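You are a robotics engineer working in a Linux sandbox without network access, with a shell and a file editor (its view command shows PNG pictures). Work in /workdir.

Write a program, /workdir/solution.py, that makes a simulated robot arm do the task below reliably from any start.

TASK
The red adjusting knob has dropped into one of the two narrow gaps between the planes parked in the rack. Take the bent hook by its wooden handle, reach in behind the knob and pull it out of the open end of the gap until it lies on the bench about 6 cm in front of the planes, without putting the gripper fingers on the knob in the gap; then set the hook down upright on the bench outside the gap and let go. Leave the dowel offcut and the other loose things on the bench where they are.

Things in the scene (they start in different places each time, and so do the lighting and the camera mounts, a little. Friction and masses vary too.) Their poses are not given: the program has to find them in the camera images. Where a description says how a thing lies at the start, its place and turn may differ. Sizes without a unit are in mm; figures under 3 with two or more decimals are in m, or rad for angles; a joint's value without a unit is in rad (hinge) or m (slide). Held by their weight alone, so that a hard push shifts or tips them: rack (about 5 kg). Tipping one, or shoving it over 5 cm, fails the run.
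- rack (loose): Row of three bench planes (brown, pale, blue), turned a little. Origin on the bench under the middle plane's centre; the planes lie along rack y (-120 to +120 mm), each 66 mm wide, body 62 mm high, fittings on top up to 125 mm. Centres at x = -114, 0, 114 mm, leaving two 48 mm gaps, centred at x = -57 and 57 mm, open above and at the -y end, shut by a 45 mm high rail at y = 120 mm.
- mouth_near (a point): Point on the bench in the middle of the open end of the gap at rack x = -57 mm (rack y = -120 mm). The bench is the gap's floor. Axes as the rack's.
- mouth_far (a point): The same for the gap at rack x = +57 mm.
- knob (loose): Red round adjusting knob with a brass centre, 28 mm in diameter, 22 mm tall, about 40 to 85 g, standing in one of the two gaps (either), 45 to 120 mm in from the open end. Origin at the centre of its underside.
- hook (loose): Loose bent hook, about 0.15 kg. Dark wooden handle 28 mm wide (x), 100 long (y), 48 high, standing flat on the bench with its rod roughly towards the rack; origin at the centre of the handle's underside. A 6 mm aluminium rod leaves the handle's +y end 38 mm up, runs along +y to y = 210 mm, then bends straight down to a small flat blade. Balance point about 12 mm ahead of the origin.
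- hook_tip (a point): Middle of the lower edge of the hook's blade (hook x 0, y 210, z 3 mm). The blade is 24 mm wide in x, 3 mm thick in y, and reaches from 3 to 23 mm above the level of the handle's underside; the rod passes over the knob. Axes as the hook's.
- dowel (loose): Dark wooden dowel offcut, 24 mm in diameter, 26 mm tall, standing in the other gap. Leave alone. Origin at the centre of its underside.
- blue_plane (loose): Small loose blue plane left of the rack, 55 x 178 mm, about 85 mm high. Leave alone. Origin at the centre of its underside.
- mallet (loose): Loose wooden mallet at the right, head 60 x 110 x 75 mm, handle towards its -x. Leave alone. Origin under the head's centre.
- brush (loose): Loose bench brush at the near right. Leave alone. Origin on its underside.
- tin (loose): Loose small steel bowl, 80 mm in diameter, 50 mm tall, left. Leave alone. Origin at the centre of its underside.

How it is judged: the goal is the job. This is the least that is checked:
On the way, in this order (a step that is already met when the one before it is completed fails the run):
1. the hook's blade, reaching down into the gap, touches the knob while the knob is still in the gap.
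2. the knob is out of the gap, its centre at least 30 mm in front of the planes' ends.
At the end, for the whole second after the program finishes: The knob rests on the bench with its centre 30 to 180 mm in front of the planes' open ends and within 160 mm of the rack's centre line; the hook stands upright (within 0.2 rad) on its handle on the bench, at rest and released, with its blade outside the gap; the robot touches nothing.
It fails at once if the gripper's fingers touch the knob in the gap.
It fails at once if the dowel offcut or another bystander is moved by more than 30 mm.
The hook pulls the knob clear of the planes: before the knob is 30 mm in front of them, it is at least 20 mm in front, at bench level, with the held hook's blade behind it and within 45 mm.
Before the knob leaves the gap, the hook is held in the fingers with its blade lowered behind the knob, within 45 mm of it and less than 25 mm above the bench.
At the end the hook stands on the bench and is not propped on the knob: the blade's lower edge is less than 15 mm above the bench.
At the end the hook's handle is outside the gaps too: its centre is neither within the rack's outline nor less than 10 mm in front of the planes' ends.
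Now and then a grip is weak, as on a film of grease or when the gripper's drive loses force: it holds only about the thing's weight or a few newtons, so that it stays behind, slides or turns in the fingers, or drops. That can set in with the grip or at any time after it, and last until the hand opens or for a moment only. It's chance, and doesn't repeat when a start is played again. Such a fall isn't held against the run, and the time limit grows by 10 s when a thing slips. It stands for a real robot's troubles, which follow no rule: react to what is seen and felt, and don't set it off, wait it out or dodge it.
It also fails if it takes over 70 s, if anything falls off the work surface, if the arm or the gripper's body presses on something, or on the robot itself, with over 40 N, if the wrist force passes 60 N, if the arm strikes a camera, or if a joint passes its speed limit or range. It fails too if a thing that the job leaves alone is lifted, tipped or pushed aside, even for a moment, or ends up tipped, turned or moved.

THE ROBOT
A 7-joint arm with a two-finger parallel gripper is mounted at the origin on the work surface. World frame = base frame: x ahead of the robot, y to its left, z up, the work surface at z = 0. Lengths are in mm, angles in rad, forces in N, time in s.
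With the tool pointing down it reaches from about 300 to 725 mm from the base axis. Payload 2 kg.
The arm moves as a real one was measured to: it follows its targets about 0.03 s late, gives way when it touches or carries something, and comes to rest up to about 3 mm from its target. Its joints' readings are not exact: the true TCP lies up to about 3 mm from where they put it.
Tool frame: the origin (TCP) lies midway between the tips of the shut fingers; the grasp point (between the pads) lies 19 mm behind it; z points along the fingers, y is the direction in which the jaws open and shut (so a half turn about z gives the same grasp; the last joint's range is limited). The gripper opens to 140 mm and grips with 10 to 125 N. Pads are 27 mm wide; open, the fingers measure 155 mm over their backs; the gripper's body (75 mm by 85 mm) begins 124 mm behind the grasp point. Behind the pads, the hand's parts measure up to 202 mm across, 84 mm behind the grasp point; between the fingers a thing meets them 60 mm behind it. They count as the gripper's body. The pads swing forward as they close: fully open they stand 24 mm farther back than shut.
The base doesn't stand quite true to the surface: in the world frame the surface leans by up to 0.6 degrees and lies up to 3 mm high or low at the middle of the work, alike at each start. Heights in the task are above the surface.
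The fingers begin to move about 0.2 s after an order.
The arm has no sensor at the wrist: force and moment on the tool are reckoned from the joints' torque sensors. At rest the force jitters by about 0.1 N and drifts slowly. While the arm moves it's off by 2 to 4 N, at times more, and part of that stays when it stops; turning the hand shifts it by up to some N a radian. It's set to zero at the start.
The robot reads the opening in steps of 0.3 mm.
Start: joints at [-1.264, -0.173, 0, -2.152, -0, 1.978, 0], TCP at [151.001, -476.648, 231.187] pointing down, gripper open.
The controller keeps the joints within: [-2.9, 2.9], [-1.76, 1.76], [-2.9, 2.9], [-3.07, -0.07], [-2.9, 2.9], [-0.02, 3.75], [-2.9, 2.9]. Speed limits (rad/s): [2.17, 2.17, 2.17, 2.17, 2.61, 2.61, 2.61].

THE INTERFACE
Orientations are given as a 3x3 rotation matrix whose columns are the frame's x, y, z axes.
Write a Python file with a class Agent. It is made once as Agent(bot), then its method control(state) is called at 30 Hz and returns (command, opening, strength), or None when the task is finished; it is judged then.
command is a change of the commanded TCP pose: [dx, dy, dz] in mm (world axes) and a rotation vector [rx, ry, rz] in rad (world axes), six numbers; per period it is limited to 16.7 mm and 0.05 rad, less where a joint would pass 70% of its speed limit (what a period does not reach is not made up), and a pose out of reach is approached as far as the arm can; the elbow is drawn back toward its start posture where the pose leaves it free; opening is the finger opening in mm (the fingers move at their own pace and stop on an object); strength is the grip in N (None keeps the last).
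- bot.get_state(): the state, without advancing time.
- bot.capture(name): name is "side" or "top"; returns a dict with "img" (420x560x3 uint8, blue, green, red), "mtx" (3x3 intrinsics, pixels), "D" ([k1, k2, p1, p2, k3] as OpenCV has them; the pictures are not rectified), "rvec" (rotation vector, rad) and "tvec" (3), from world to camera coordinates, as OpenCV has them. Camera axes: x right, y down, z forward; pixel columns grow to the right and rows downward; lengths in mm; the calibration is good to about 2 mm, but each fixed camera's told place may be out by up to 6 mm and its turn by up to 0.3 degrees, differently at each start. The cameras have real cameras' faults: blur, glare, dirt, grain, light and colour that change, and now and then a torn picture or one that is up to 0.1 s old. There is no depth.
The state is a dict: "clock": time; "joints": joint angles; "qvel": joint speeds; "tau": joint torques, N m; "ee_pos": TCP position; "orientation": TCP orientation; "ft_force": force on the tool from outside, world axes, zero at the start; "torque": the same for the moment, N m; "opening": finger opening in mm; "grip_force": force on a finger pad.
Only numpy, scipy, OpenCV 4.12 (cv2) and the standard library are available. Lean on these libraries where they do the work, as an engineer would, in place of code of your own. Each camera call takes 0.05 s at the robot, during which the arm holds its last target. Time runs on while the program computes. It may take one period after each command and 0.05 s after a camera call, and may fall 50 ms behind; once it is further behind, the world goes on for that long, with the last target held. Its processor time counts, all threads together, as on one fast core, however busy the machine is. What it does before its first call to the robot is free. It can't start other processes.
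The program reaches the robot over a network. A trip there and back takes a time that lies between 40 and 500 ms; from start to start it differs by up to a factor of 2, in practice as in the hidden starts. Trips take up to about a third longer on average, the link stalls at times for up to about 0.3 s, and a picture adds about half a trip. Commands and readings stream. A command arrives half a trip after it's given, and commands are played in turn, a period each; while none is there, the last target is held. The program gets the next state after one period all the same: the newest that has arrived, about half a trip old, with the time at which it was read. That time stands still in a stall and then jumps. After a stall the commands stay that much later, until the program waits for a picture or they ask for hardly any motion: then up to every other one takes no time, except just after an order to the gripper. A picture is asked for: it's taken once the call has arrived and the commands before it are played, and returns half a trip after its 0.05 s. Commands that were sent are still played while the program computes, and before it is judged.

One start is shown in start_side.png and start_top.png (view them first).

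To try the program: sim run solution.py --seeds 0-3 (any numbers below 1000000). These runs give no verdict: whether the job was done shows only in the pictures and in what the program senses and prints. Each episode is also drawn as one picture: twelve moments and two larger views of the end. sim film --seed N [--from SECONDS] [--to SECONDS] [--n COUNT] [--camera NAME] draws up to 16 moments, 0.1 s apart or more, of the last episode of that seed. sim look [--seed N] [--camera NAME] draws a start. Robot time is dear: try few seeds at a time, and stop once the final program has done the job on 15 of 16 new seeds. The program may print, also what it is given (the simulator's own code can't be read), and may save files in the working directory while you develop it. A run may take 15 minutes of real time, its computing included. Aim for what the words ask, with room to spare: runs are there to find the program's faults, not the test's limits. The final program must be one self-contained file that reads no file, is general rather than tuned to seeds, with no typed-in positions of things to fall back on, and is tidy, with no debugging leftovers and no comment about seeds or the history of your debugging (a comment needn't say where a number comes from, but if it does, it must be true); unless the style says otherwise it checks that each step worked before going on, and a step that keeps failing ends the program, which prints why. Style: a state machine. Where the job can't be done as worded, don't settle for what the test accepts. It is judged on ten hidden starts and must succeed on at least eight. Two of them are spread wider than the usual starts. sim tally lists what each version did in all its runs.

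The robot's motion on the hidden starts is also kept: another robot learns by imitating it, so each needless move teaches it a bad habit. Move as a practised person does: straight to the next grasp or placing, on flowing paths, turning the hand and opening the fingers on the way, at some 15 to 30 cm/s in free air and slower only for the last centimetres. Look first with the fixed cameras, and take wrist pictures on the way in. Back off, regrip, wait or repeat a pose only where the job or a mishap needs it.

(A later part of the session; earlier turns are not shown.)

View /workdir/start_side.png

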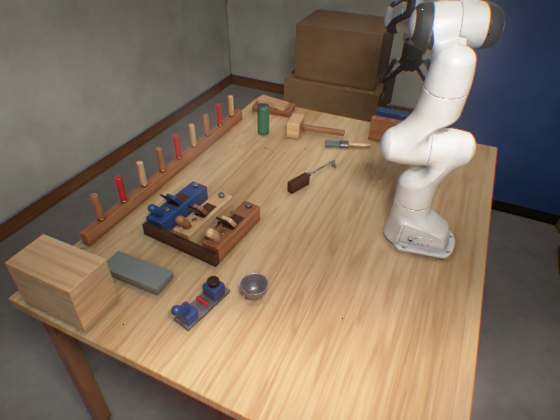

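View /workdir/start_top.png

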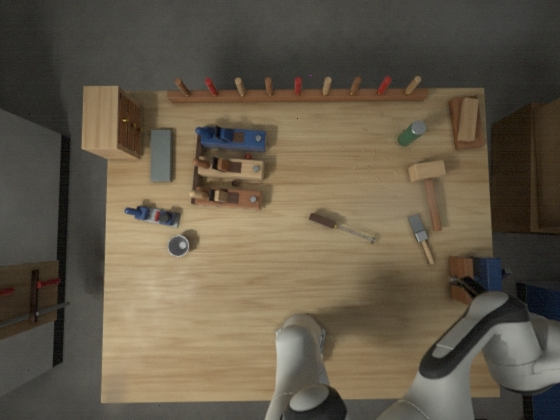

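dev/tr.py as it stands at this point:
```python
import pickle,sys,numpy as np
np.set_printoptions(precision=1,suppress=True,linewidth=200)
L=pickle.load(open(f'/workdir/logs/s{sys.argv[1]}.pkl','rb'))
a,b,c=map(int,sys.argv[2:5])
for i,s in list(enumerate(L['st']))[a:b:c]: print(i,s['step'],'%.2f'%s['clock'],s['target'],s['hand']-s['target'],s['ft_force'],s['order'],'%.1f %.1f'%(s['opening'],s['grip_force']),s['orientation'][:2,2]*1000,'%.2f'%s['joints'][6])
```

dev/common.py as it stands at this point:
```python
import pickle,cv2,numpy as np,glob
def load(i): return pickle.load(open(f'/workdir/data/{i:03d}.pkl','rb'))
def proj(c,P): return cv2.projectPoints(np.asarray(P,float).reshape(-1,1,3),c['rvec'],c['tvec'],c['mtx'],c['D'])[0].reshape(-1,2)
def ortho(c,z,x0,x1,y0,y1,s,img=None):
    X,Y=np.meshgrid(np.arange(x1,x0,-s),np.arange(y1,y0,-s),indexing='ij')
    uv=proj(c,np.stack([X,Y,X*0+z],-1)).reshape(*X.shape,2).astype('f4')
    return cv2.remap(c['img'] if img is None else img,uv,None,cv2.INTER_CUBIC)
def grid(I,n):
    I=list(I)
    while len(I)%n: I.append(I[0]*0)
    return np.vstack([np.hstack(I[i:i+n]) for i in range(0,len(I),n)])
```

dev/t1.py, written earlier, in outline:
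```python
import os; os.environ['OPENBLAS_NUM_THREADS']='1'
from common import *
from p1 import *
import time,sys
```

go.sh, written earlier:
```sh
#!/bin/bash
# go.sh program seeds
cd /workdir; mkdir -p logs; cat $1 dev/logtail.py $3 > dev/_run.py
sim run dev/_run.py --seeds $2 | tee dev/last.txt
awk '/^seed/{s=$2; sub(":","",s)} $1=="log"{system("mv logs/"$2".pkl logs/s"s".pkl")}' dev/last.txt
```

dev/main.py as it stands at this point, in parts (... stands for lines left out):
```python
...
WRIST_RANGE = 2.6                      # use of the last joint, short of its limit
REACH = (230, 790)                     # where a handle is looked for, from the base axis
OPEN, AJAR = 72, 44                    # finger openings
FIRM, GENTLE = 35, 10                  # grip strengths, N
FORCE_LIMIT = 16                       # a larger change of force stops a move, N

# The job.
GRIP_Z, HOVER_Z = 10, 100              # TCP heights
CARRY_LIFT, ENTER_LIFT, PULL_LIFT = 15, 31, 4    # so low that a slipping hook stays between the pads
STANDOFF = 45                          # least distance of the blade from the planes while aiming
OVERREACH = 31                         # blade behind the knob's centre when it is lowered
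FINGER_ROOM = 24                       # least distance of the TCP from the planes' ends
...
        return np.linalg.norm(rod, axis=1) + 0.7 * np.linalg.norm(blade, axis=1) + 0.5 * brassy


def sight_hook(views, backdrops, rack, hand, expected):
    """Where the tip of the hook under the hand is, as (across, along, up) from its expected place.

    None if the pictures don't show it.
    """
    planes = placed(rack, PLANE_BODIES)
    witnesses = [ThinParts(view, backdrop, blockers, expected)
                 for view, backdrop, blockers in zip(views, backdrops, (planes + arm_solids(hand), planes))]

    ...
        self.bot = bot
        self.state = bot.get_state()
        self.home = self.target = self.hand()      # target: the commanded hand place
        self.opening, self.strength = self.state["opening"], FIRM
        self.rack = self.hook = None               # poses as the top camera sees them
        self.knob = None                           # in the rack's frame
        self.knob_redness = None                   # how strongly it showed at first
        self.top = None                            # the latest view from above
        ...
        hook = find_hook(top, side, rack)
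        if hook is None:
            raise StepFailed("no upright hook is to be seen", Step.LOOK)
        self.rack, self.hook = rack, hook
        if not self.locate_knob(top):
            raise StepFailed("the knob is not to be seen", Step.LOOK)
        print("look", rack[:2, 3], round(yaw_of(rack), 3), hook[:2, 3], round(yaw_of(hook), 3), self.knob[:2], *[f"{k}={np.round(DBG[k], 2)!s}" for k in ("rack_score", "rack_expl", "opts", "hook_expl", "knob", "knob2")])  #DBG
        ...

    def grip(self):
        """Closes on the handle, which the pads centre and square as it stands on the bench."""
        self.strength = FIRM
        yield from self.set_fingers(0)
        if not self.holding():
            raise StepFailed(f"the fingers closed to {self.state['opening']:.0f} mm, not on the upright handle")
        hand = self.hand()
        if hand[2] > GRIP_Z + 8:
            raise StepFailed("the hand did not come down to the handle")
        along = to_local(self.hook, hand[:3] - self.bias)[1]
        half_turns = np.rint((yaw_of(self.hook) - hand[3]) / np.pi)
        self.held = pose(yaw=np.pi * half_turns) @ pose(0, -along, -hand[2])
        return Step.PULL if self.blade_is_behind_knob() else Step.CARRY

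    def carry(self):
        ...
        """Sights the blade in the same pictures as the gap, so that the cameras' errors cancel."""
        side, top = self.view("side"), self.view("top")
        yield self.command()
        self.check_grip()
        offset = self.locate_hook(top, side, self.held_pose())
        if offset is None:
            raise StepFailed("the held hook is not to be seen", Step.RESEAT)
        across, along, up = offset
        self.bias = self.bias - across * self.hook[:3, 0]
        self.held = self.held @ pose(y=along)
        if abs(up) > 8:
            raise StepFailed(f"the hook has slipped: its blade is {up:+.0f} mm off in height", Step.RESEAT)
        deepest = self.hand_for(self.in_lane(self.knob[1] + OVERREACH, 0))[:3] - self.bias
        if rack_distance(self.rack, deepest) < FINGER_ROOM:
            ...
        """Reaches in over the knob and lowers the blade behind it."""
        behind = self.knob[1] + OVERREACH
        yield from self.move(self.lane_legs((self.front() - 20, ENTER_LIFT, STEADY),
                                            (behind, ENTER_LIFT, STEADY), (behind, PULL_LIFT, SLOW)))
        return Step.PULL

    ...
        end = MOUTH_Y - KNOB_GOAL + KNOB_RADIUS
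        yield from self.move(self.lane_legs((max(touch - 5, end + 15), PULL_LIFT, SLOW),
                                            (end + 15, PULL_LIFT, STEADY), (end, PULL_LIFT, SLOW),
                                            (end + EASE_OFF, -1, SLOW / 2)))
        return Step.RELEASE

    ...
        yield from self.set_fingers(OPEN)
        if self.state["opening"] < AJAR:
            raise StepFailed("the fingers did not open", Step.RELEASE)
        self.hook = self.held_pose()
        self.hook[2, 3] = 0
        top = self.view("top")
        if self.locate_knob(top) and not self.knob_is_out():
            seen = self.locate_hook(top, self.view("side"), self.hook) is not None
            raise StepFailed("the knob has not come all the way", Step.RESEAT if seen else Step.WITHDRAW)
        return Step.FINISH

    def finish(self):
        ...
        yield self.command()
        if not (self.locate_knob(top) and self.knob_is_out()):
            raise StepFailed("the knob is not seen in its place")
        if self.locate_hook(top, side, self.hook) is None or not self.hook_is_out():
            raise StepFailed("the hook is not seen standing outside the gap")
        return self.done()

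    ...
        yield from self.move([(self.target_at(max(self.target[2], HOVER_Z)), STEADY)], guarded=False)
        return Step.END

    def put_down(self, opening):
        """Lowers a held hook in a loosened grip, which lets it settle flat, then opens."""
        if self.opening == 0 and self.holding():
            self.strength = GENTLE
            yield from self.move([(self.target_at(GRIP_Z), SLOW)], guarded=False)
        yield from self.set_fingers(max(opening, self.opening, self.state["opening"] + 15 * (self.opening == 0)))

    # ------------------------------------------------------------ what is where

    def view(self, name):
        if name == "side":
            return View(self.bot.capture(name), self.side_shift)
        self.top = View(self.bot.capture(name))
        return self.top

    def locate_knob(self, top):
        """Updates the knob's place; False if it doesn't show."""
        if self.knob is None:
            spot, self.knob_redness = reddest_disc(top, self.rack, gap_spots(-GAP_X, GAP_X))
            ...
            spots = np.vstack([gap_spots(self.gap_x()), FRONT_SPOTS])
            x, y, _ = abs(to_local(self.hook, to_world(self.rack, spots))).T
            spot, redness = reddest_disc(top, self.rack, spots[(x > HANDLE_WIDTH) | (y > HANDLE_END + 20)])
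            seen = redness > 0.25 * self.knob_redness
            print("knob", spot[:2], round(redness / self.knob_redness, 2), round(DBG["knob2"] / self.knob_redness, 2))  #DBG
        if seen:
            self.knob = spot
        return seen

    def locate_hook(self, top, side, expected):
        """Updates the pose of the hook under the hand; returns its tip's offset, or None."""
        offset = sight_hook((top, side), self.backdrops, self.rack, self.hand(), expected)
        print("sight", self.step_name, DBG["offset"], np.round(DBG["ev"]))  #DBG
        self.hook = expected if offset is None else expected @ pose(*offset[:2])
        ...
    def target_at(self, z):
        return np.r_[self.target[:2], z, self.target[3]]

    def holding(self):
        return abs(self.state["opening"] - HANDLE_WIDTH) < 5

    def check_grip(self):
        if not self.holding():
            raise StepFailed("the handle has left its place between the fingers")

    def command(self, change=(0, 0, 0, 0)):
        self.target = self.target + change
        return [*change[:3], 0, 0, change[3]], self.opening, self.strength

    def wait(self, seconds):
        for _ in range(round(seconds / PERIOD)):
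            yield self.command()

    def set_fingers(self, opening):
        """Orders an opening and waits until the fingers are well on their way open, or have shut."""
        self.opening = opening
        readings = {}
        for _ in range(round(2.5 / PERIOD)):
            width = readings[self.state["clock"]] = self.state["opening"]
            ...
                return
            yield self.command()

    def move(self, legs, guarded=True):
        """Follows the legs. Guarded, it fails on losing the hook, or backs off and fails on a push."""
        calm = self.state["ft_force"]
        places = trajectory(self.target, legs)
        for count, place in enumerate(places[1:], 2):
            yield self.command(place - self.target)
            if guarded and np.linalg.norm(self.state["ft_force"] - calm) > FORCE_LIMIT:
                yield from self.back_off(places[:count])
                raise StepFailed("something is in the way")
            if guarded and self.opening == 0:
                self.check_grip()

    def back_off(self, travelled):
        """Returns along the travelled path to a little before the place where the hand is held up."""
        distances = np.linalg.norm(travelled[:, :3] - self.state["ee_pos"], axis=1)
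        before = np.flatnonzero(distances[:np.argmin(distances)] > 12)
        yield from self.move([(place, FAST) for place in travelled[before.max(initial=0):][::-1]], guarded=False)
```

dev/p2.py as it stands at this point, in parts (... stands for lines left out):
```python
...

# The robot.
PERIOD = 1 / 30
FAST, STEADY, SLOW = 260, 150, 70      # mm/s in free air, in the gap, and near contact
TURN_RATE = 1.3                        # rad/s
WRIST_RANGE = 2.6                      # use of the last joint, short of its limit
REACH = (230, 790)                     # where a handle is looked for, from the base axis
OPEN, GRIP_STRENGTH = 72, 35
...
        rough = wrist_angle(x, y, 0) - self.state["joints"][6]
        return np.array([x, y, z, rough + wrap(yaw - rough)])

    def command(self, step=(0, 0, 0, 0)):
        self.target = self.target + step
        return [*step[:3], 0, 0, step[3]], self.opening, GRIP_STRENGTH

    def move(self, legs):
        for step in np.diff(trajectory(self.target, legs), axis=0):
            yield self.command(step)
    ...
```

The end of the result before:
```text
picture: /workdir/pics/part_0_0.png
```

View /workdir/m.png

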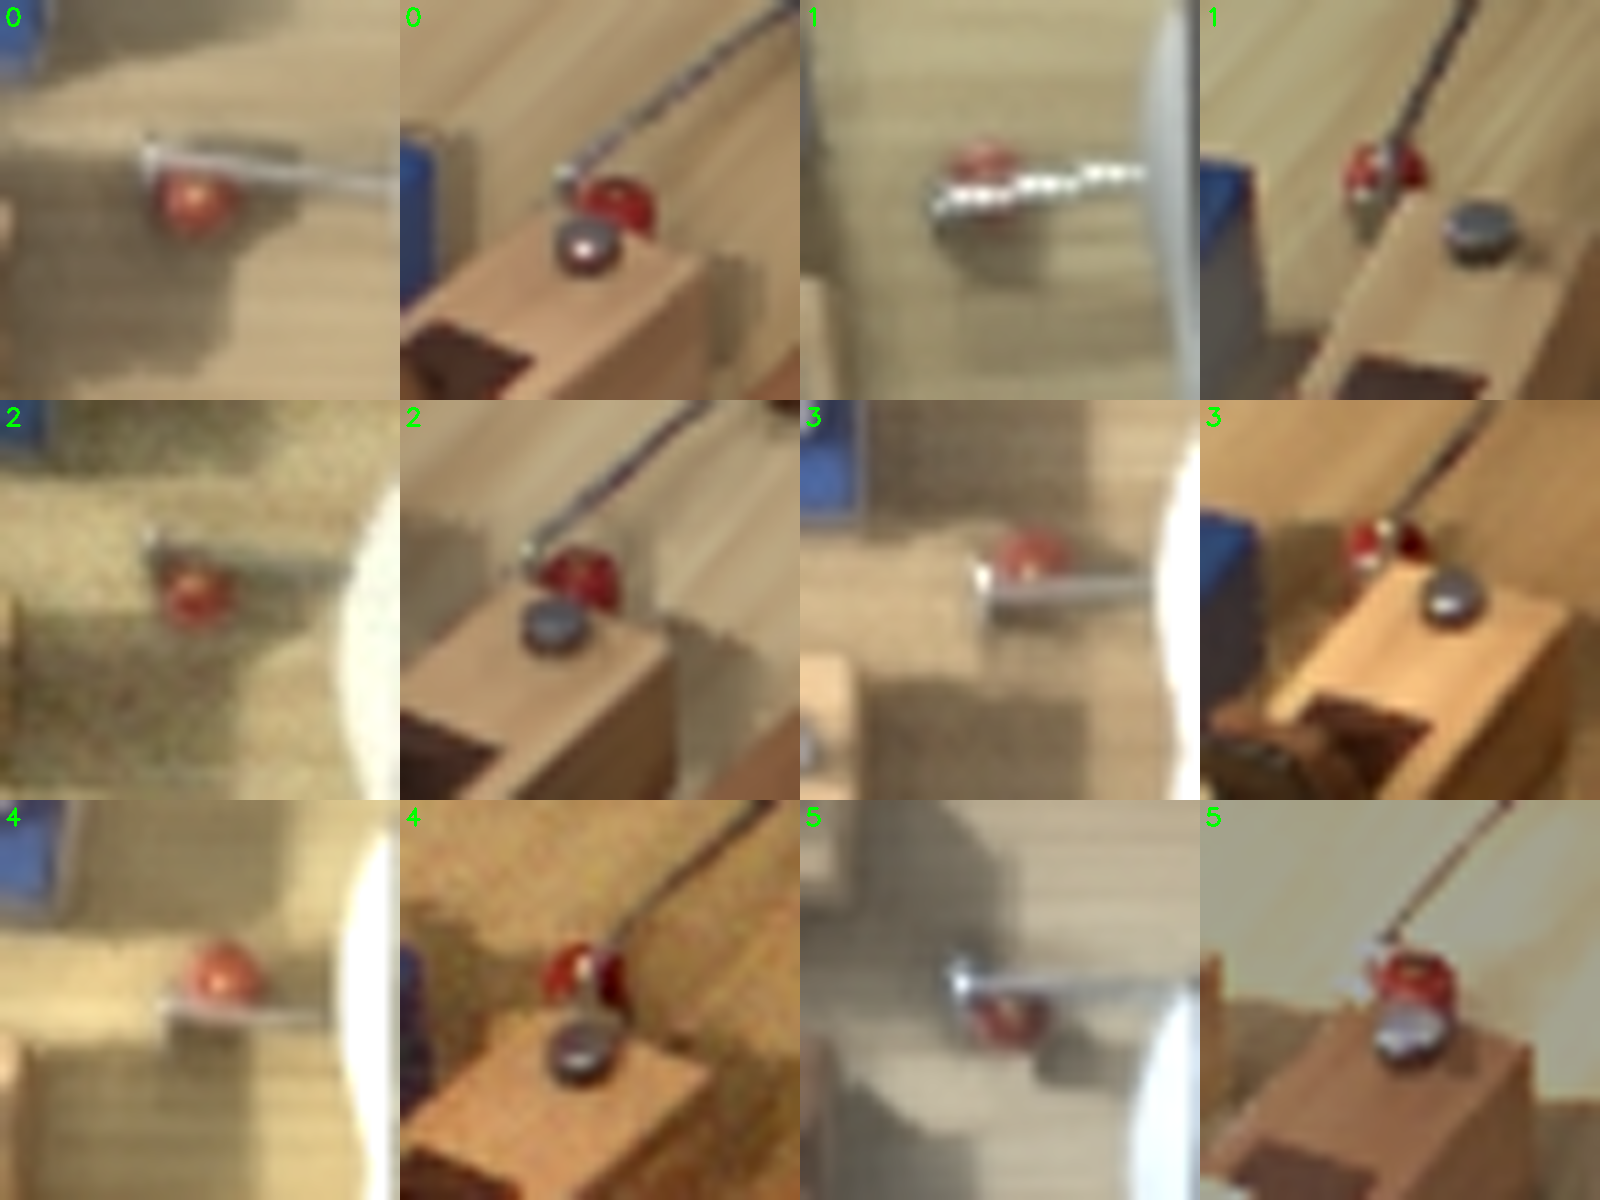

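```bash
cd /workdir; mkdir -p keep; cp logs/s*.pkl keep/; python3 dev/tr.py 3 235 345 5; for h in 0.5 9; do sed "s/= 15, 31, 4 /= 15, 31, $h /" dev/main.py > dev/x.py; echo lift $h; dev/go.sh dev/x.py 3-4 | grep -E "seed . *:|knob \[|wrist"; done
```

```text
235 ENTER 9.42 [550.9 -41.   19.6   0. ] [-0.2  0.7 18.7  0. ] [-0.2 -0.1 -3.2] 0 27.1 34.6 [-2.2  3.7] 1.46
240 ENTER 9.56 [550.9 -41.   14.7   0. ] [-1.2  0.7 14.7  0. ] [ 0.5 -1.8 -1.9] 0 27.1 34.6 [-2.5  3. ] 1.46
245 PULL 9.76 [550.9 -41.5  14.5   0. ] [-0.5 -0.3  0.5 -0. ] [ 0.1 -1.6 -2.9] 0 27.1 34.6 [-2.5  1.7] 1.46
250 PULL 9.92 [551.1 -48.1  14.5   0. ] [-0.4  6.4 -0.7 -0. ] [ 0.1 -1.2 -2.5] 0 27.1 34.6 [-1.4  1.6] 1.46
255 PULL 10.08 [551.5 -60.6  14.5   0. ] [-0.8 17.4 -0.7 -0. ] [ 0.   0.3 -3.3] 0 27.1 34.6 [-1.3  1.5] 1.46
260 PULL 10.26 [552.  -80.9  14.5   0. ] [-1.5 27.1 -0.2 -0. ] [ 0.1 -3.  -3.7] 0 27.1 34.5 [-0.   0.8] 1.44
265 PULL 10.41 [ 552.7 -105.8   14.5    0. ] [-1.8 40.   0.3 -0. ] [-1.1  1.5 -4.8] 0 27.1 34.5 [ 1.8 -1. ] 1.42
270 PULL 10.57 [ 553.4 -130.8   14.5    0. ] [-1.6 40.6 -0.2 -0. ] [-0.9  0.5 -3.4] 0 27.1 34.5 [ 2.7 -3.9] 1.38
275 PULL 10.75 [ 554.  -152.6   14.5    0. ] [-1.8 34.8 -0.1 -0. ] [ 1.3 -1.5 -4.2] 0 27.1 34.5 [ 2.4 -3.8] 1.32
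280 PULL 10.92 [ 554.4 -164.3   14.1    0. ] [-1.4 22.9  0.3 -0. ] [-0.7 -0.4 -2.3] 0 27.1 34.5 [ 2.2 -3.8] 1.28
285 PULL 11.08 [ 554.4 -164.7   11.3    0. ] [-0.9  3.3  3.  -0. ] [ 0.8 -1.6 -3.7] 0 27.1 34.5 [ 1.9 -3.5] 1.24
290 PULL 11.25 [ 554.3 -163.     9.6    0. ] [-0.5 -4.7  3.9 -0. ] [ 0.  -1.5 -3.4] 0 27.1 34.5 [ 1.1 -3.1] 1.23
295 RELEASE 11.43 [ 554.3 -162.9    9.5    0. ] [-1.1 -2.6  1.4  0. ] [-2.5 -3.2  4.4] 72 27.1 35.7 [-2.6 -1.2] 1.23
300 RELEASE 11.58 [ 554.3 -162.9    9.5    0. ] [-0.3 -1.6  1.5  0. ] [-1.1 -1.7 -2.3] 72 27.1 34.8 [-1.1 -1. ] 1.23
305 RELEASE 11.75 [ 554.3 -162.9    9.5    0. ] [-0.2 -1.4  1.5  0. ] [-1.1 -1.7 -2.5] 72 27.1 34.8 [-0.9 -0.3] 1.23
310 RELEASE 11.92 [ 554.3 -162.9    9.5    0. ] [-0.2 -0.7  1.   0. ] [-0.6 -0.7 -3.3] 72 55.6 0.0 [-1.1  1. ] 1.24
315 FINISH 12.45 [ 554.3 -162.9   11.9    0. ] [-0.  -0.3 -1.4  0. ] [-0.3 -0.9 -3.2] 72 72.0 0.0 [-0.4  2.4] 1.24
320 FINISH 12.63 [ 554.3 -162.9   29.6    0. ] [ -0.   -0.3 -19.1   0. ] [-0.3 -0.7 -3.4] 72 72.0 0.0 [-0.5  2.3] 1.24
325 FINISH 12.78 [ 554.3 -162.9   56.7    0. ] [  1.5  -0.9 -42.4   0. ] [-1.5 -0.2 -4. ] 72 72.0 0.0 [4.2 0.6] 1.24
330 FINISH 12.96 [ 554.3 -162.9   89.7    0. ] [  2.1  -0.9 -48.3   0. ] [ 1.2 -1.5 -3.4] 72 72.0 0.0 [6.4 0.6] 1.24
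335 FINISH 13.13 [ 554.3 -162.9   99.9    0. ] [  1.7  -0.7 -25.4   0. ] [-0.4 -2.1 -1.9] 72 72.0 0.0 [6.5 0.9] 1.24
lift 0.5
seed 3: ran (15.47 s, 0.53 s of it while the program computed)
  peaks (forces smoothed over 0.04 s; joint_speed as a share of its limit): {'wrist_N': 4.97, 'joint_speed': 0.5}
    knob [  72. -182.] 0.59 0.07
    knob [  72. -182.] 0.56 0.06
seed 4: ran (17.27 s, 0.44 s of it while the program computed)
  peaks (forces smoothed over 0.04 s; joint_speed as a share of its limit): {'wrist_N': 5.33, 'joint_speed': 0.45}
    knob [  46. -178.] 0.74 0.11
    knob [  46. -182.] 0.77 0.05
lift 9
seed 3: ran (15.35 s, 0.4 s of it while the program computed)
  peaks (forces smoothed over 0.04 s; joint_speed as a share of its limit): {'wrist_N': 4.98, 'joint_speed': 0.5}
    knob [  54. -182.] 0.56 0.05
    knob [  54. -184.] 0.57 0.07
seed 4: ran (17.1 s, 0.32 s of it while the program computed)
  peaks (forces smoothed over 0.04 s; joint_speed as a share of its limit): {'wrist_N': 5.97, 'joint_speed': 0.45}
    knob [  56. -180.] 0.44 0.11
    knob [  56. -184.] 0.48 0.05
```

```bash
cd /workdir; cat > dev/ed.py <<'E'
class Ed:
    def __init__(s,p='/workdir/dev/main.py'): s.p=p; s.s=open(p).read()
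    def rep(s,a,b):
        assert s.s.count(a)==1,(s.s.count(a),a); s.s=s.s.replace(a,b)
    def between(s,a,b,new):
        i=s.s.index(a);j=s.s.index(b,i);s.s=s.s[:i]+new+s.s[j:]
    def save(s): open(s.p,'w').write(s.s)
E
cd dev; python3 - <<'E'
from ed import Ed
e=Ed()
e.between("CARRY_LIFT, ENTER_LIFT, PULL_LIFT =","STANDOFF =",'''CARRY_LIFT, ENTER_LIFT = 15, 31        # so low that a slipping hook stays between the pads
PULL_LIFT = 8                          # the flat blade meets the knob, the round shank clears it
''')
e.rep("def sight_hook(views, backdrops, rack, hand, expected):","def sight_hook(views, backdrops, rack, knob, hand, expected):")
e.between("    planes = placed(rack, PLANE_BODIES)\n    wit","\n    def best(",'''    things = placed(rack, PLANE_BODIES + [cylinder(*knob[:2], KNOB_RADIUS + 3, (0, KNOB_TOP))])
    witnesses = [ThinParts(view, backdrop, blockers, expected)
                 for view, backdrop, blockers in zip(views, backdrops, (things + arm_solids(hand), things))]
''')
e.rep("self.backdrops, self.rack, self.hand()","self.backdrops, self.rack, self.knob, self.hand()")
e.rep('''        if self.locate_hook(top, side, self.hook) is None or not self.hook_is_out():
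''','''        offset = self.locate_hook(top, side, self.hook)
        if offset is None or max(abs(offset[0]), abs(offset[2])) > 12 or not self.hook_is_out():
''')
e.save()
E
cd ..; cat > dev/inj.sh <<'E'
#!/bin/bash
# inj.sh seed STEP tick duration [opening]
cat > /workdir/dev/_inj.py <<F

_B2=Agent
class Agent(_B2):
    k=0;left=None
    def control(s,st):
        r=super().control(st)
        if r is None: return r
        if s.step_name=='$2' and s.left is None:
            s.k+=1
            if s.k>=$3: s.left=$4
        if s.left:
            s.left-=1
            if r[1]>0: s.left=0
            else: return r[0],${5:-30},r[2]
        return r
F
echo "=== $*"; /workdir/dev/go.sh dev/main.py $1 dev/_inj.py | grep -vE "^1 run|log "
E
chmod +x dev/inj.sh; dev/inj.sh 6 CARRY 10 999; dev/inj.sh 7 ENTER 2 8;  dev/inj.sh 8 PULL 10 999; dev/inj.sh 9 ENTER 2 999
```

```text
=== 6 CARRY 10 999
seed 6: ran (20.85 s, 0.36 s of it while the program computed)
  peaks (forces smoothed over 0.04 s; joint_speed as a share of its limit): {'wrist_N': 5.14, 'joint_speed': 0.49}
  printed:
    look [521.837 214.14 ] -0.03 [ 668.309 -173.103] 1.829 [-49. -31.] rack_score=0.8 rack_expl=0.85 opts=[7.16 1.24] hook_expl=0.72 knob=0.37 knob2=0.04
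    sight AIM [-15. -25. -25. -19.] [24. 41.]
    8.2 s, AIM: the hook has slipped: its blade is -25 mm off in height
    sight AIM [ 6. -1.  2.  4.] [34. 35.]
    knob [ -46. -180.] 0.76 0.1
    knob [ -48. -180.] 0.77 0.13
    sight FINISH [-5.5 -2.  -2.   2. ] [25. 28.]
    Done: the knob lies 60 mm in front of the planes, the hook is set down.
seed 6 drawn, picture: /workdir/pics/film_26_6.png
=== 7 ENTER 2 8
seed 7: stopped at 11.32 s: the force at the wrist passed 60 N (11.32 s, 0.47 s of it while the program computed)
  peaks (forces smoothed over 0.04 s; joint_speed as a share of its limit): {'wrist_N': 60.14, 'joint_speed': 0.48}
  printed:
    look [465.208 305.71 ] -0.074 [ 422.933 -211.295] -2.56 [ 59. -44.] rack_score=0.75 rack_expl=0.83 opts=[5.64 0.19] hook_expl=0.74 knob=0.35 knob2=0.06
    sight AIM [ 0. -4.  5.  6.] [36. 58.]
    10.5 s, ENTER: something is in the way
seed 7 drawn, picture: /workdir/pics/film_27_7.png
=== 8 PULL 10 999
seed 8: ran (27.44 s, 0.42 s of it while the program computed)
  peaks (forces smoothed over 0.04 s; joint_speed as a share of its limit): {'wrist_N': 6.55, 'joint_speed': 0.55}
  printed:
    look [583.609 222.718] 0.09 [527.742  -2.229] -2.924 [-55. -49.] rack_score=0.77 rack_expl=0.8 opts=[10.06  0.  ] hook_expl=0.76 knob=0.4 knob2=0.11
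    sight AIM [0. 0. 8. 8.] [23. 54.]
    knob [-60. -70.] 0.61 0.23
    sight RELEASE [ 0. 71. 10. -1.] [27. 28.]
    14.1 s, RELEASE: the knob has not come all the way
    sight AIM [ 1. 45.  4.  8.] [26. 53.]
    knob [ -46. -186.] 0.66 0.03
    knob [ -46. -186.] 0.67 0.04
    sight FINISH [-1.5  0.   8.   7. ] [38. 40.]
    Done: the knob lies 66 mm in front of the planes, the hook is set down.
seed 8 drawn, picture: /workdir/pics/film_28_8.png
=== 9 ENTER 2 999
seed 9: ran (29.12 s, 0.4 s of it while the program computed)
  peaks (forces smoothed over 0.04 s; joint_speed as a share of its limit): {'wrist_N': 6.37, 'joint_speed': 0.6}
  printed:
    look [488.647 225.698] 0.085 [517.931 -37.86 ] -2.01 [-55. -10.] rack_score=0.78 rack_expl=0.82 opts=[4.76 0.08] hook_expl=0.64 knob=0.22 knob2=0.06
    sight AIM [ 8.5 -3.   5.   6. ] [13. 61.]
    knob [-54.  -9.] 0.99 0.13
    sight RELEASE [-10. -16.   5.  13.] [13. 50.]
    13.1 s, RELEASE: the knob has not come all the way
    sight AIM [-7.5  1.  10.  13. ] [24. 60.]
    16.9 s, AIM: the hook has slipped: its blade is +10 mm off in height
    sight AIM [ 1.5 -1.   6.   9. ] [19. 74.]
    knob [ -50. -180.] 1.08 0.17
    knob [ -50. -180.] 1.02 0.14
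    sight FINISH [-1.5 -1.  -4.   7. ] [ 4. 29.]
    Done: the knob lies 60 mm in front of the planes, the hook is set down.
seed 9 drawn, picture: /workdir/pics/film_29_9.png
```

```bash
cd /workdir; python3 dev/tr.py 7 225 300 3; cat > dev/t4.py <<'E'
import os; os.environ['OPENBLAS_NUM_THREADS']='1'
from common import *
from t1 import draw
from main import *
import time,sys
T=[]
for s in sys.argv[1:]:
    L=pickle.load(open(f'/workdir/logs/s{s}.pkl','rb'));P=L['pics']
    top,side=View(P[0][2]),View(P[1][2]);rack=find_rack(top);align_side(side,rack);h=find_hook(top,side,rack)
    B=[bare_bench(v,h) for v in(top,side)];k,_=reddest_disc(top,rack,gap_spots(-57,57))
    for j in range(2,len(P)-1):
      if P[j][0]=='side' and P[j][1]<len(L['st']) and L['st'][P[j][1]]['step']=='AIM':
        st=L['st'][P[j][1]+1];V=View(P[j+1][2]),View(P[j][2],side.shift);e=pose(*st['hand'])@L['st'][P[j][1]]['held']
        o=sight_hook(V,B,rack,k,st['hand'],e);print(s,DBG['offset'],np.array(DBG['ev']),st['opening'],st['orientation'][:2,2]*1000)
        for v,w in zip(V,DBG['wit']):
            T.append(draw(v,placed(e@pose(*DBG['offset'][:3]),[BLADE,FERRULE,ROD*(1,0,1)+[(0,100,0),(0,130,0)]]),to_world(e,(0,160,0)),np.array((34,34)),7))
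            T.append(cv2.resize(np.clip(128+w.image[...,:3]*15,0,255).astype('u1'),T[-1].shape[:2]))
cv2.imwrite('/workdir/m.png',grid(T[:16],4))
E
python3 dev/t4.py 9 8
```

View /workdir/m.png

```text
225 ENTER 9.26 [504.3  35.5  41.8   3.1] [ -3.9 -41.6   0.5   0. ] [-6.5 -2.7 -1.9] 0 25.4 35.4 [-2.8 -1. ] -1.49
228 ENTER 9.38 [505.4  50.5  41.8   3.1] [ -4.7 -38.9   0.4   0. ] [-6.8 -3.4 -1.7] 0 25.4 35.4 [-2.4 -0.5] -1.45
231 ENTER 9.47 [506.5  65.5  41.8   3.1] [ -4.6 -38.8   0.4   0. ] [-6.8 -2.1  0.1] 0 25.4 35.4 [-1.3  0.8] -1.42
234 ENTER 9.57 [507.6  80.2  41.7   3.1] [ -3.9 -38.4   0.5   0. ] [-5.8 -0.7 -0.8] 0 25.4 35.4 [0.2 1.8] -1.39
237 ENTER 9.67 [508.4  91.4  40.    3.1] [ -3.3 -36.1   2.2   0. ] [-5.3 -3.7  1. ] 0 25.4 35.4 [1.8 1.8] -1.36
240 ENTER 9.73 [508.7  95.9  35.1   3.1] [ -3.  -30.7   7.1   0. ] [-7.3 -4.4 -0.7] 0 25.4 35.4 [2.  1.8] -1.34
243 ENTER 9.88 [508.8  96.4  28.3   3.1] [ -1.7 -11.1  13.8   0. ] [-5.1 -2.8  2.2] 0 25.4 35.6 [1.6 1.3] -1.30
246 ENTER 9.97 [508.8  96.4  22.3   3.1] [-0.4 -3.5 19.6  0. ] [-5.3 -3.4  9.5] 0 25.4 36.2 [ 2.7 -0.5] -1.28
249 ENTER 10.07 [508.8  96.4  21.5   3.1] [ 0.  -3.2 20.   0. ] [-10.   -2.6  25.3] 0 25.4 37.6 [ 1.7 -4.4] -1.27
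252 ENTER 10.15 [508.6  94.5  27.2   3.1] [ 0.1 -1.2 14.2  0. ] [-12.3  -3.5  34.8] 0 25.4 38.4 [ 1.3 -5.2] -1.27
255 ENTER 10.27 [508.1  87.7  36.6   3.1] [0.7 5.5 4.5 0. ] [-15.6  -3.3  45.3] 0 25.4 39.3 [ 1.2 -6.6] -1.27
258 ENTER 10.37 [507.7  81.5  41.3   3.1] [ 1.2 11.6 -0.1  0. ] [-14.8  -2.3  40.4] 0 25.4 38.9 [ 0.9 -7.8] -1.27
261 ENTER 10.47 [507.6  80.2  41.7   3.1] [ 1.4 12.6 -0.1  0. ] [-9.1  3.2 19.8] 0 25.4 37.2 [ 0.6 -5.6] -1.27
264 WITHDRAW 10.57 [507.6  80.2  41.2   3.1] [ 2.   8.1  0.8 -0. ] [-5.2  2.5  3. ] 0 25.4 35.7 [0.3 0.3] -1.30
267 WITHDRAW 10.68 [507.6  80.2  38.3   3.1] [ 1.2 -2.7  3.8 -0. ] [-4.2 -2.2  1.9] 0 25.4 35.5 [-0.6 -3.2] -1.31
9 [ 8.5 -3.   5.   6. ] [12.744 60.591] 27.097 [-0.977 -3.421]
9 [ 1.5  0.   9.  12. ] [23.577 60.895] 27.439999999999998 [-1.538  0.145]
9 [ 2.5 -1.   6.   9. ] [19.525 73.24 ] 27.439999999999998 [-2.525  0.592]
8 [0. 0. 8. 8.] [23.227 53.505] 27.097 [-2.401 -2.551]
8 [ 1. 45.  4.  8.] [26.243 53.148] 27.097 [ 0.317 -3.92 ]
```

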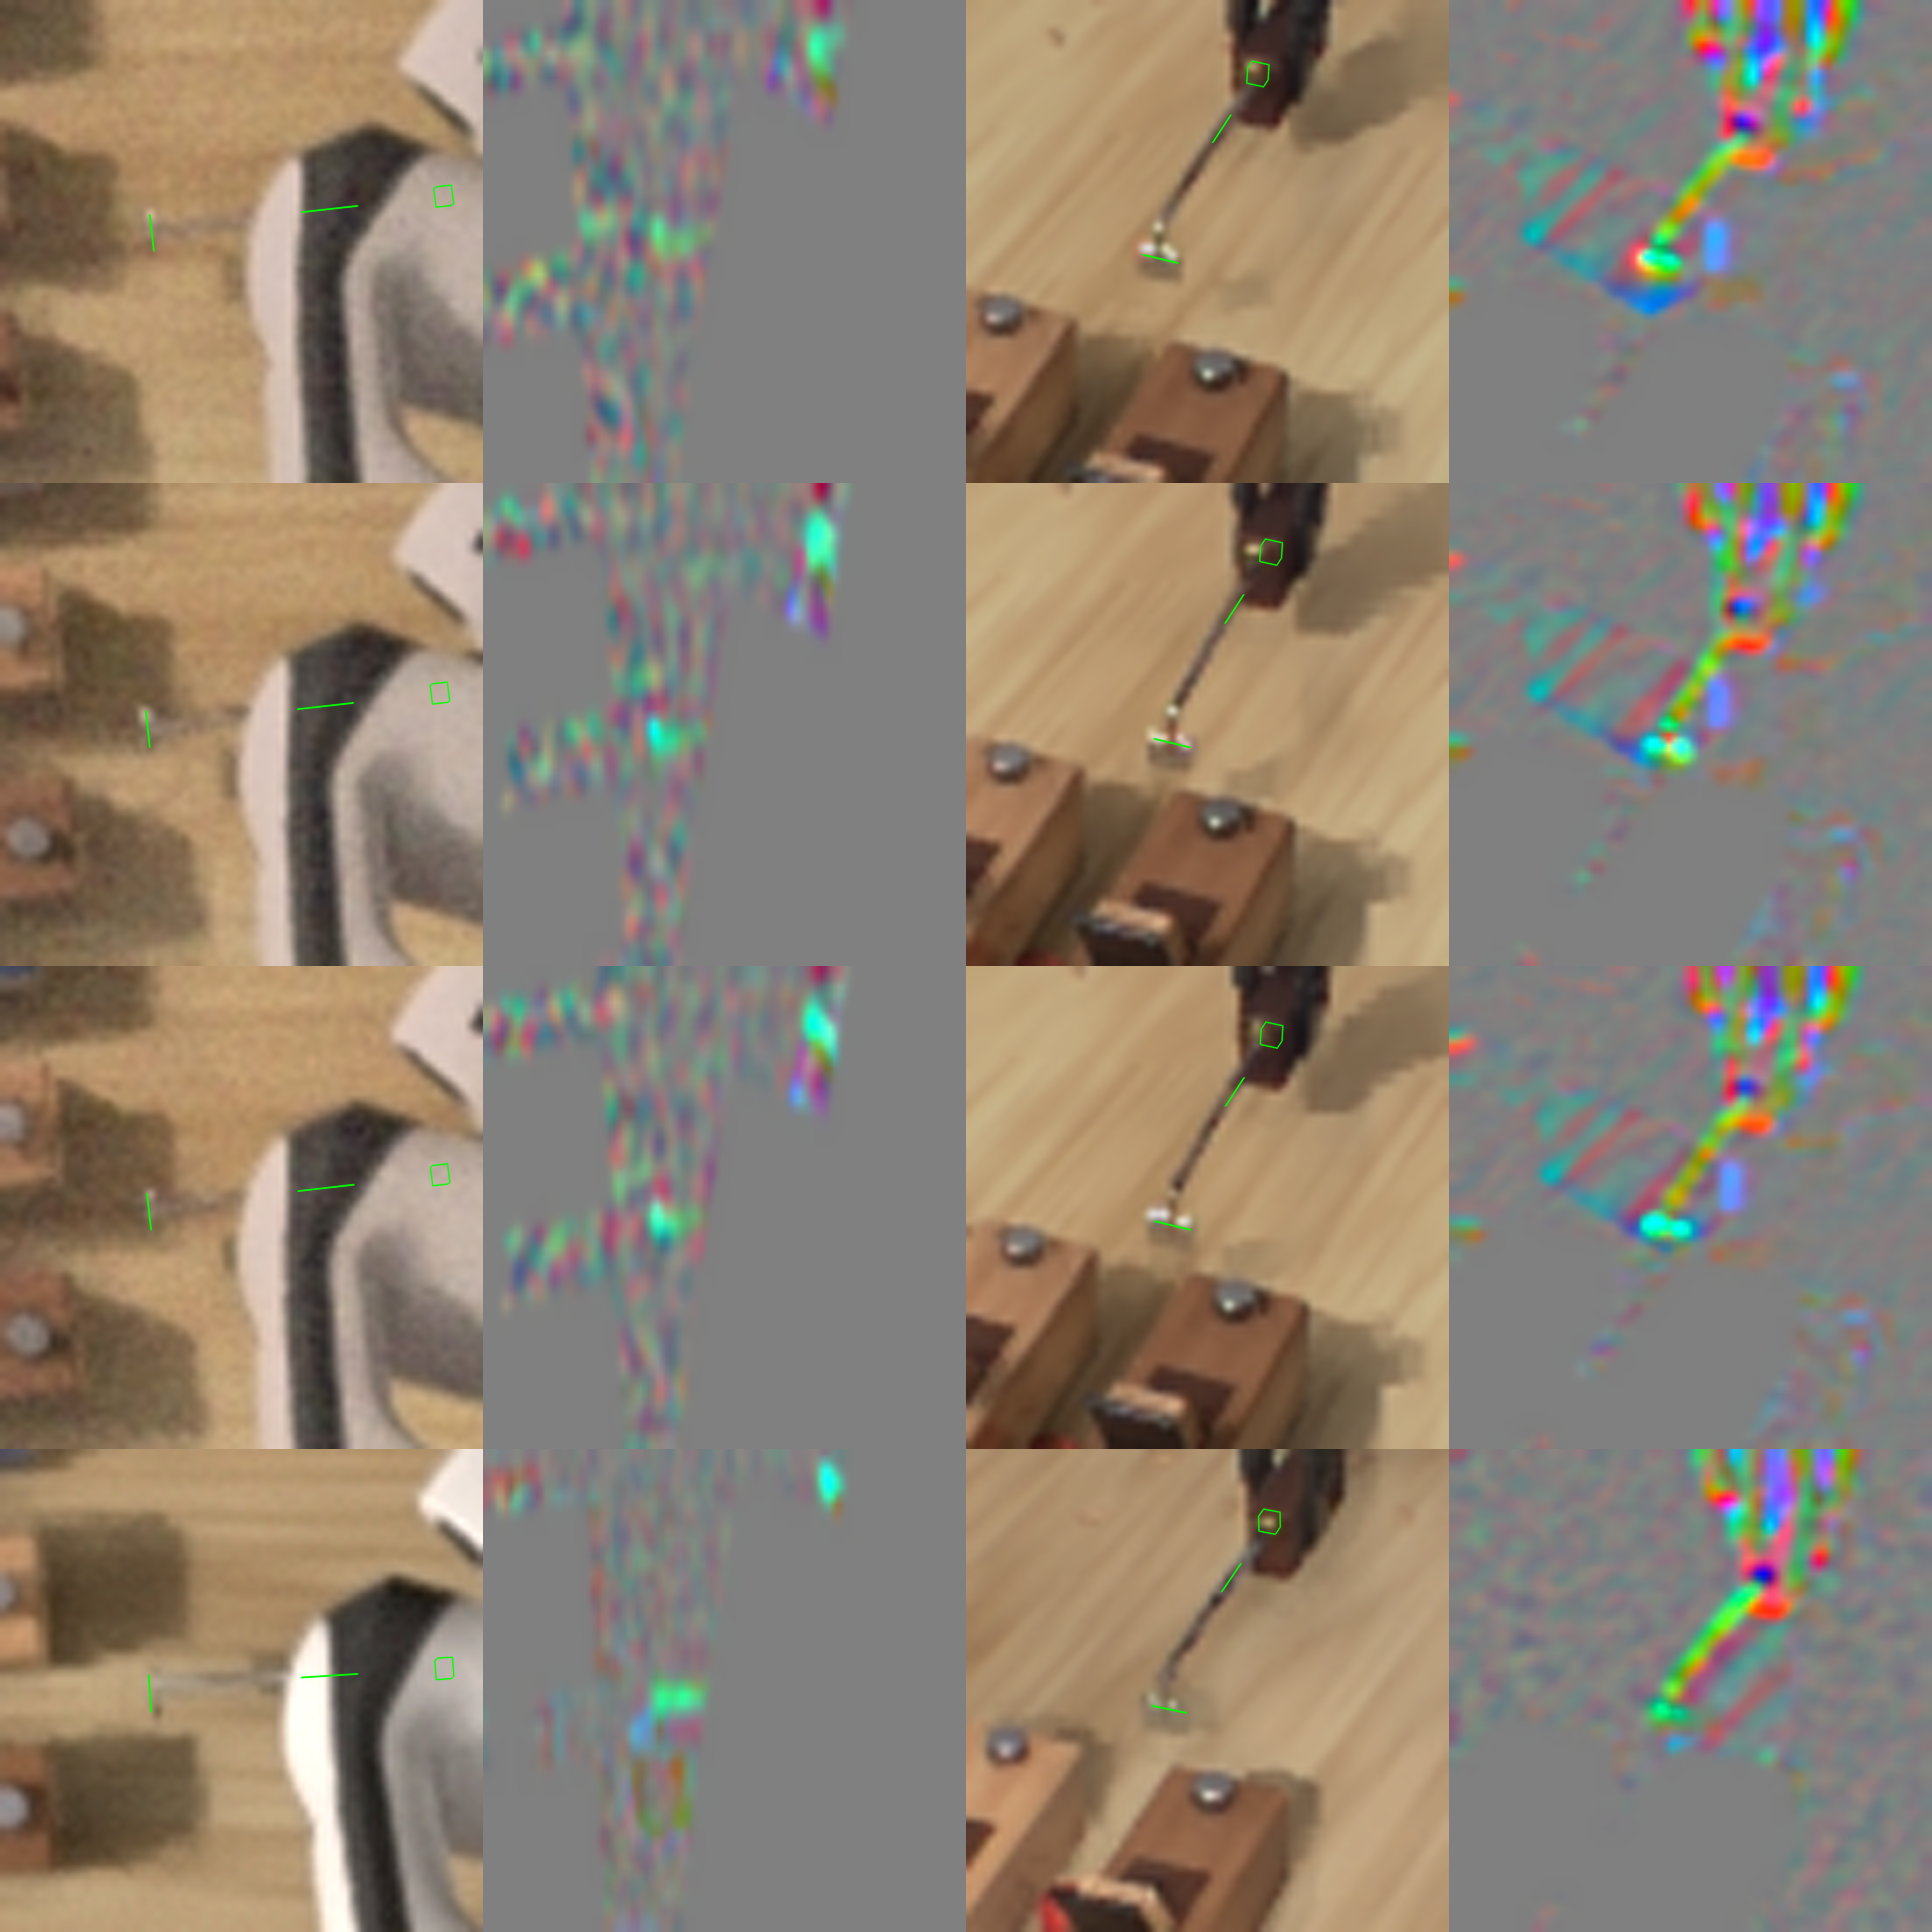

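```bash
cd /workdir/dev; python3 - <<'E'
from ed import Ed
e=Ed()
e.rep("FAST, STEADY, SLOW = 260, 150, 70      # mm/s in free air, in the gap, and near contact\n","FAST, STEADY, SLOW = 260, 150, 70      # mm/s in free air, in the gap, and near contact\nCAREFUL = 30                           # mm/s when the hook is lowered towards the bench\n")
e.rep("FIRM, GENTLE = 35, 10                  # grip strengths, N","GRIP_STRENGTH = 30                     # N")
e.rep("FORCE_LIMIT = 16 ","FORCE_LIMIT = 15 ")
e.rep('''        self.opening, self.strength = self.state["opening"], FIRM
''','''        self.opening = self.state["opening"]       # as ordered
        self.grip_width = None                     # as measured on the handle, while it is held
        self.calm_force = self.state["ft_force"]   # the reading when nothing pushes on the hand
''')
e.rep("self.opening, self.strength\n","self.opening, GRIP_STRENGTH\n")
e.rep("        self.knob = None                           # in","        self.hook_seen = False                     # whether it has been seen where it is now\n        self.knob = None                           # in")
e.rep("self.rack, self.hook = rack, hook\n","self.rack, self.hook, self.hook_seen = rack, hook, True\n        self.calm_force = self.state[\"ft_force\"]\n")
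e.rep("        self.strength = FIRM\n","")
e.rep('''        if not self.holding():
            raise StepFailed(f"the fingers closed to {self.state['opening']:.0f} mm, not on the upright handle")
        hand = self.hand()
''','''        width, hand = self.state["opening"], self.hand()
        if abs(width - HANDLE_WIDTH) > 4:
            raise StepFailed(f"the fingers closed to {width:.0f} mm, not on the upright handle")
''')
e.rep('''        return Step.PULL if self.blade_is_behind_knob() else''','''        self.grip_width = width
        return Step.PULL if self.hook_seen and self.blade_is_behind_knob() else''')
e.rep('''        self.check_grip()
        offset = self.locate_hook(top, side, self.held_pose())
''','''        self.check_grip()
        self.calm_force = self.state["ft_force"]
        self.hook = self.held_pose()
        self.locate_knob(top, least=0.5)
        offset = self.locate_hook(top, side)
''')
e.rep('''        if abs(up) > 8:
''','''        if not -7 <= up <= 15:      # a glint on its upper edge makes the blade look higher
''')
e.rep('''                                            (behind, ENTER_LIFT, STEADY), (behind, PULL_LIFT, SLOW)))''','''                                            (behind - 5, ENTER_LIFT, STEADY), (behind, PULL_LIFT, CAREFUL)))''')
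e.rep("(end + EASE_OFF, -1, SLOW / 2)","(end + EASE_OFF, 0, CAREFUL)")
e.between("        self.hook = self.held_pose()\n        self.hook[2, 3] = 0","        return Step.FINISH",'''        self.assume_hook_on_bench()
        top = self.view("top")
        if self.locate_knob(top, least=0.5) and not self.knob_is_out():
            remedy = Step.RESEAT if self.hook_stands(top, self.view("side")) else Step.WITHDRAW
            raise StepFailed("the knob has not come all the way", remedy)
''')
e.between("        offset = self.locate_hook(top, side, self.hook)\n","            raise StepFailed(\"the hook is not seen st","        if not (self.hook_stands(top, side) and self.hook_is_out()):\n")
e.between("    def put_down","\n    # ------------------------------------------------------------ what",'''    def put_down(self, opening):
        """Lowers a held hook until it is felt to meet the bench, then opens at least this far."""
        if self.grip_width is not None and self.holding():
            for _ in range(round(3 / PERIOD)):
                if self.target[2] <= GRIP_Z or self.state["ft_force"][2] - self.calm_force[2] > 6:
                    break
                lead = self.state["ee_pos"][2] - self.target[2]     # bounds the force, however late it is read
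                yield self.command((0, 0, -CAREFUL * PERIOD * np.clip((8 - lead) / 3, 0, 1), 0))
        if self.opening == 0:
            yield from self.set_fingers(max(opening, self.state["opening"] + 15))
''')
e.rep('''    def locate_knob(self, top):
        """Updates the knob's place; False if it doesn't show."""''','''    def locate_knob(self, top, least=0.22):
        """Updates the knob's place; False if it shows with less than this share of its first strength."""''')
e.rep("0.25 * self.knob_redness","least * self.knob_redness")
e.between("    def locate_hook","    def gap_x",'''    def locate_hook(self, top, side):
        """Corrects the pose of the hook under the hand; returns its tip's offset, or None."""
        offset = sight_hook((top, side), self.backdrops, self.rack, self.knob, self.hand(), self.hook)
        print("sight", self.step_name, DBG["offset"], np.round(DBG["ev"]))  #DBG
        if offset is not None:
            self.hook = self.hook @ pose(*offset[:2])
        return offset

    def hook_stands(self, top, side):
        """Whether the hook is seen upright on the bench, in line with the fingers."""
        offset = self.locate_hook(top, side)
        self.hook_seen = offset is not None and max(abs(offset[0]), abs(offset[2])) < 14
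        return self.hook_seen

    def assume_hook_on_bench(self):
        self.hook, self.hook_seen = self.held_pose(), False
        self.hook[2, 3] = 0

''')
e.between("    def holding","    def command",'''    def holding(self):
        return abs(self.state["opening"] - HANDLE_WIDTH) < 7

    def grip_changed(self):
        """Whether the fingers have given way or lost their force since they closed on the handle."""
        return self.grip_width is not None and (abs(self.state["opening"] - self.grip_width) > 1.2
                                                or self.state["grip_force"] < GRIP_STRENGTH / 3)

    def check_grip(self):
        if self.grip_changed():
            self.assume_hook_on_bench()
            raise StepFailed("the handle is slipping", Step.RESEAT if self.holding() else Step.WITHDRAW)

''')
e.rep("        self.opening = opening\n","        self.opening, self.grip_width = opening, None\n")
e.between("    def move(self","    def back_off",'''    def move(self, legs, guarded=True):
        """Follows the legs. Guarded, it stops and fails on a slip, or backs off and fails on a push."""
        places = trajectory(self.target, legs)
        for count, change in enumerate(np.diff(places, axis=0), 2):
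            yield self.command(change)
            if guarded and np.linalg.norm(self.state["ft_force"] - self.calm_force) > FORCE_LIMIT:
                yield from self.back_off(places[:count])
                raise StepFailed("something is in the way")
            if guarded and self.grip_changed():
                for share in (0.75, 0.5, 0.25):
                    yield self.command(share * change)
                yield from self.wait(0.4)
                raise self.slip()

''')
e.between("    def check_grip","    def command",'''    def slip(self):
        self.assume_hook_on_bench()
        return StepFailed("the grip on the handle has given way", Step.RESEAT if self.holding() else Step.WITHDRAW)

''')
e.rep("        self.check_grip()\n","        if self.grip_changed():\n            raise self.slip()\n")
e.save()
E
cd ..; python3 - <<'E'
s=open('dev/inj.sh').read()
s=s.replace("    k=0;left=None\n","    k=0;left=None;hide=0\n").replace("        r=super().control(st)\n","        if s.left: s.hide=20\n        if s.hide and s.opening==0: s.hide-=1; st=dict(st,opening=27.1,grip_force=30.)\n        else: s.hide=0\n        r=super().control(st)\n")
open('dev/inj.sh','w').write(s)
E
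dev/inj.sh 7 ENTER 2 8; dev/inj.sh 10 PULL 8 22;  dev/inj.sh 11 CARRY 25 6; dev/inj.sh 12 PULL 22 8
```

```text
=== 7 ENTER 2 8
seed 7: ran (27.47 s, 0.88 s of it while the program computed)
  peaks (forces smoothed over 0.04 s; joint_speed as a share of its limit): {'wrist_N': 15.08, 'joint_speed': 0.48}
  printed:
    look [465.208 305.71 ] -0.074 [ 422.933 -211.295] -2.56 [ 59. -44.] rack_score=0.75 rack_expl=0.83 opts=[5.64 0.19] hook_expl=0.74 knob=0.35 knob2=0.06
    knob [ 59. -44.] 0.98 0.05
    sight AIM [-1. -2.  6.  7.] [36. 54.]
    9.0 s, ENTER: something is in the way
    knob [ 59. -44.] 1.0 0.04
    look [465.275 305.701] -0.075 [ 492.213 -171.26 ] -0.013 [ 59. -44.] rack_score=0.75 rack_expl=0.83 opts=[5.65 0.92] hook_expl=0.84 knob=0.35 knob2=0.01
    knob [ 59. -44.] 1.0 0.05
    sight AIM [0. 4. 7. 8.] [33. 52.]
    knob [  52. -184.] 0.61 0.05
    knob [  52. -184.] 0.6 0.05
    sight FINISH [-1.5  0.   6.   3. ] [20. 53.]
    Done: the knob lies 64 mm in front of the planes, the hook is set down.
seed 7 drawn, picture: /workdir/pics/film_30_7.png
=== 10 PULL 8 22
seed 10: ran (34.11 s, 1.41 s of it while the program computed)
  peaks (forces smoothed over 0.04 s; joint_speed as a share of its limit): {'wrist_N': 5.41, 'joint_speed': 0.48}
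  printed:
    look [551.602 233.609] -0.104 [ 557.699 -157.49 ] 0.31 [54. -8.] rack_score=0.83 rack_expl=0.87 opts=[6.53 0.08] hook_expl=0.8 knob=0.3 knob2=0.02
    knob [54. -8.] 0.99 0.03
    sight AIM [-1.5  2.   4.   7. ] [24. 55.]
    12.3 s, PULL: the grip on the handle has given way
    knob [ 58. -16.] 0.54 0.03
    look [551.551 233.759] -0.104 [584.381   5.648] -0.076 [ 58. -16.] rack_score=0.83 rack_expl=0.87 opts=[5.37 0.68] hook_expl=0.54 knob=0.17 knob2=0.01
    knob [ 56. -18.] 1.0 0.04
    sight AIM [ 0. 11.  3.  4.] [22. 49.]
    knob [  50. -178.] 0.69 0.03
    knob [  52. -178.] 0.69 0.04
    sight FINISH [-3.5  5.   3.   9. ] [18. 40.]
    Done: the knob lies 58 mm in front of the planes, the hook is set down.
seed 10 drawn, picture: /workdir/pics/film_31_10.png
=== 11 CARRY 25 6
seed 11: ran (19.33 s, 0.42 s of it while the program computed)
  peaks (forces smoothed over 0.04 s; joint_speed as a share of its limit): {'wrist_N': 12.94, 'joint_speed': 0.47}
  printed:
    look [599.775 204.673] -0.14 [ 406.519 -236.296] -2.491 [-63. -10.] rack_score=0.73 rack_expl=0.84 opts=[1.31 0.04] hook_expl=0.69 knob=0.11 knob2=0.01
    knob [-62.  -7.] 1.2 0.05
    sight AIM [  1.5   2.  -12.  -29. ] [15. 42.]
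    7.3 s, AIM: the hook has slipped: its blade is -12 mm off in height
    knob [-62.  -7.] 1.21 0.05
    sight AIM [  5.  -2.  -2. -11.] [21. 41.]
    knob [ -66. -180.] 1.28 0.05
    knob [ -66. -180.] 1.31 0.06
    sight FINISH [  1.   1.   6. -10.] [ 9. 36.]
    Done: the knob lies 60 mm in front of the planes, the hook is set down.
seed 11 drawn, picture: /workdir/pics/film_32_11.png
=== 12 PULL 22 8
seed 12: ran (30.77 s, 0.91 s of it while the program computed)
  peaks (forces smoothed over 0.04 s; joint_speed as a share of its limit): {'wrist_N': 19.89, 'joint_speed': 0.47}
  printed:
    look [433.746 332.532] -0.092 [ 442.447 -123.414] -1.765 [ 62. -16.] rack_score=0.75 rack_expl=0.84 opts=[11.39  0.48] hook_expl=0.79 knob=0.29 knob2=0.05
    knob [ 61. -15.] 0.9 0.09
    sight AIM [1. 4. 7. 5.] [105.  96.]
    12.4 s, PULL: something is in the way
    knob [  70. -144.] 0.86 0.06
    look [433.682 332.484] -0.093 [462.111   4.325] -0.056 [  70. -144.] rack_score=0.76 rack_expl=0.84 opts=[9.39 0.36] hook_expl=0.7 knob=0.25 knob2=0.02
    knob [  64. -144.] 0.99 0.06
    sight AIM [1.5 0.  7.  4. ] [25. 83.]
    knob [  70. -180.] 0.55 0.07
    knob [  70. -180.] 0.55 0.08
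    sight FINISH [  9.5  24.   -8.  -13. ] [74. 46.]
    Done: the knob lies 60 mm in front of the planes, the hook is set down.
seed 12 drawn, picture: /workdir/pics/film_33_12.png
```

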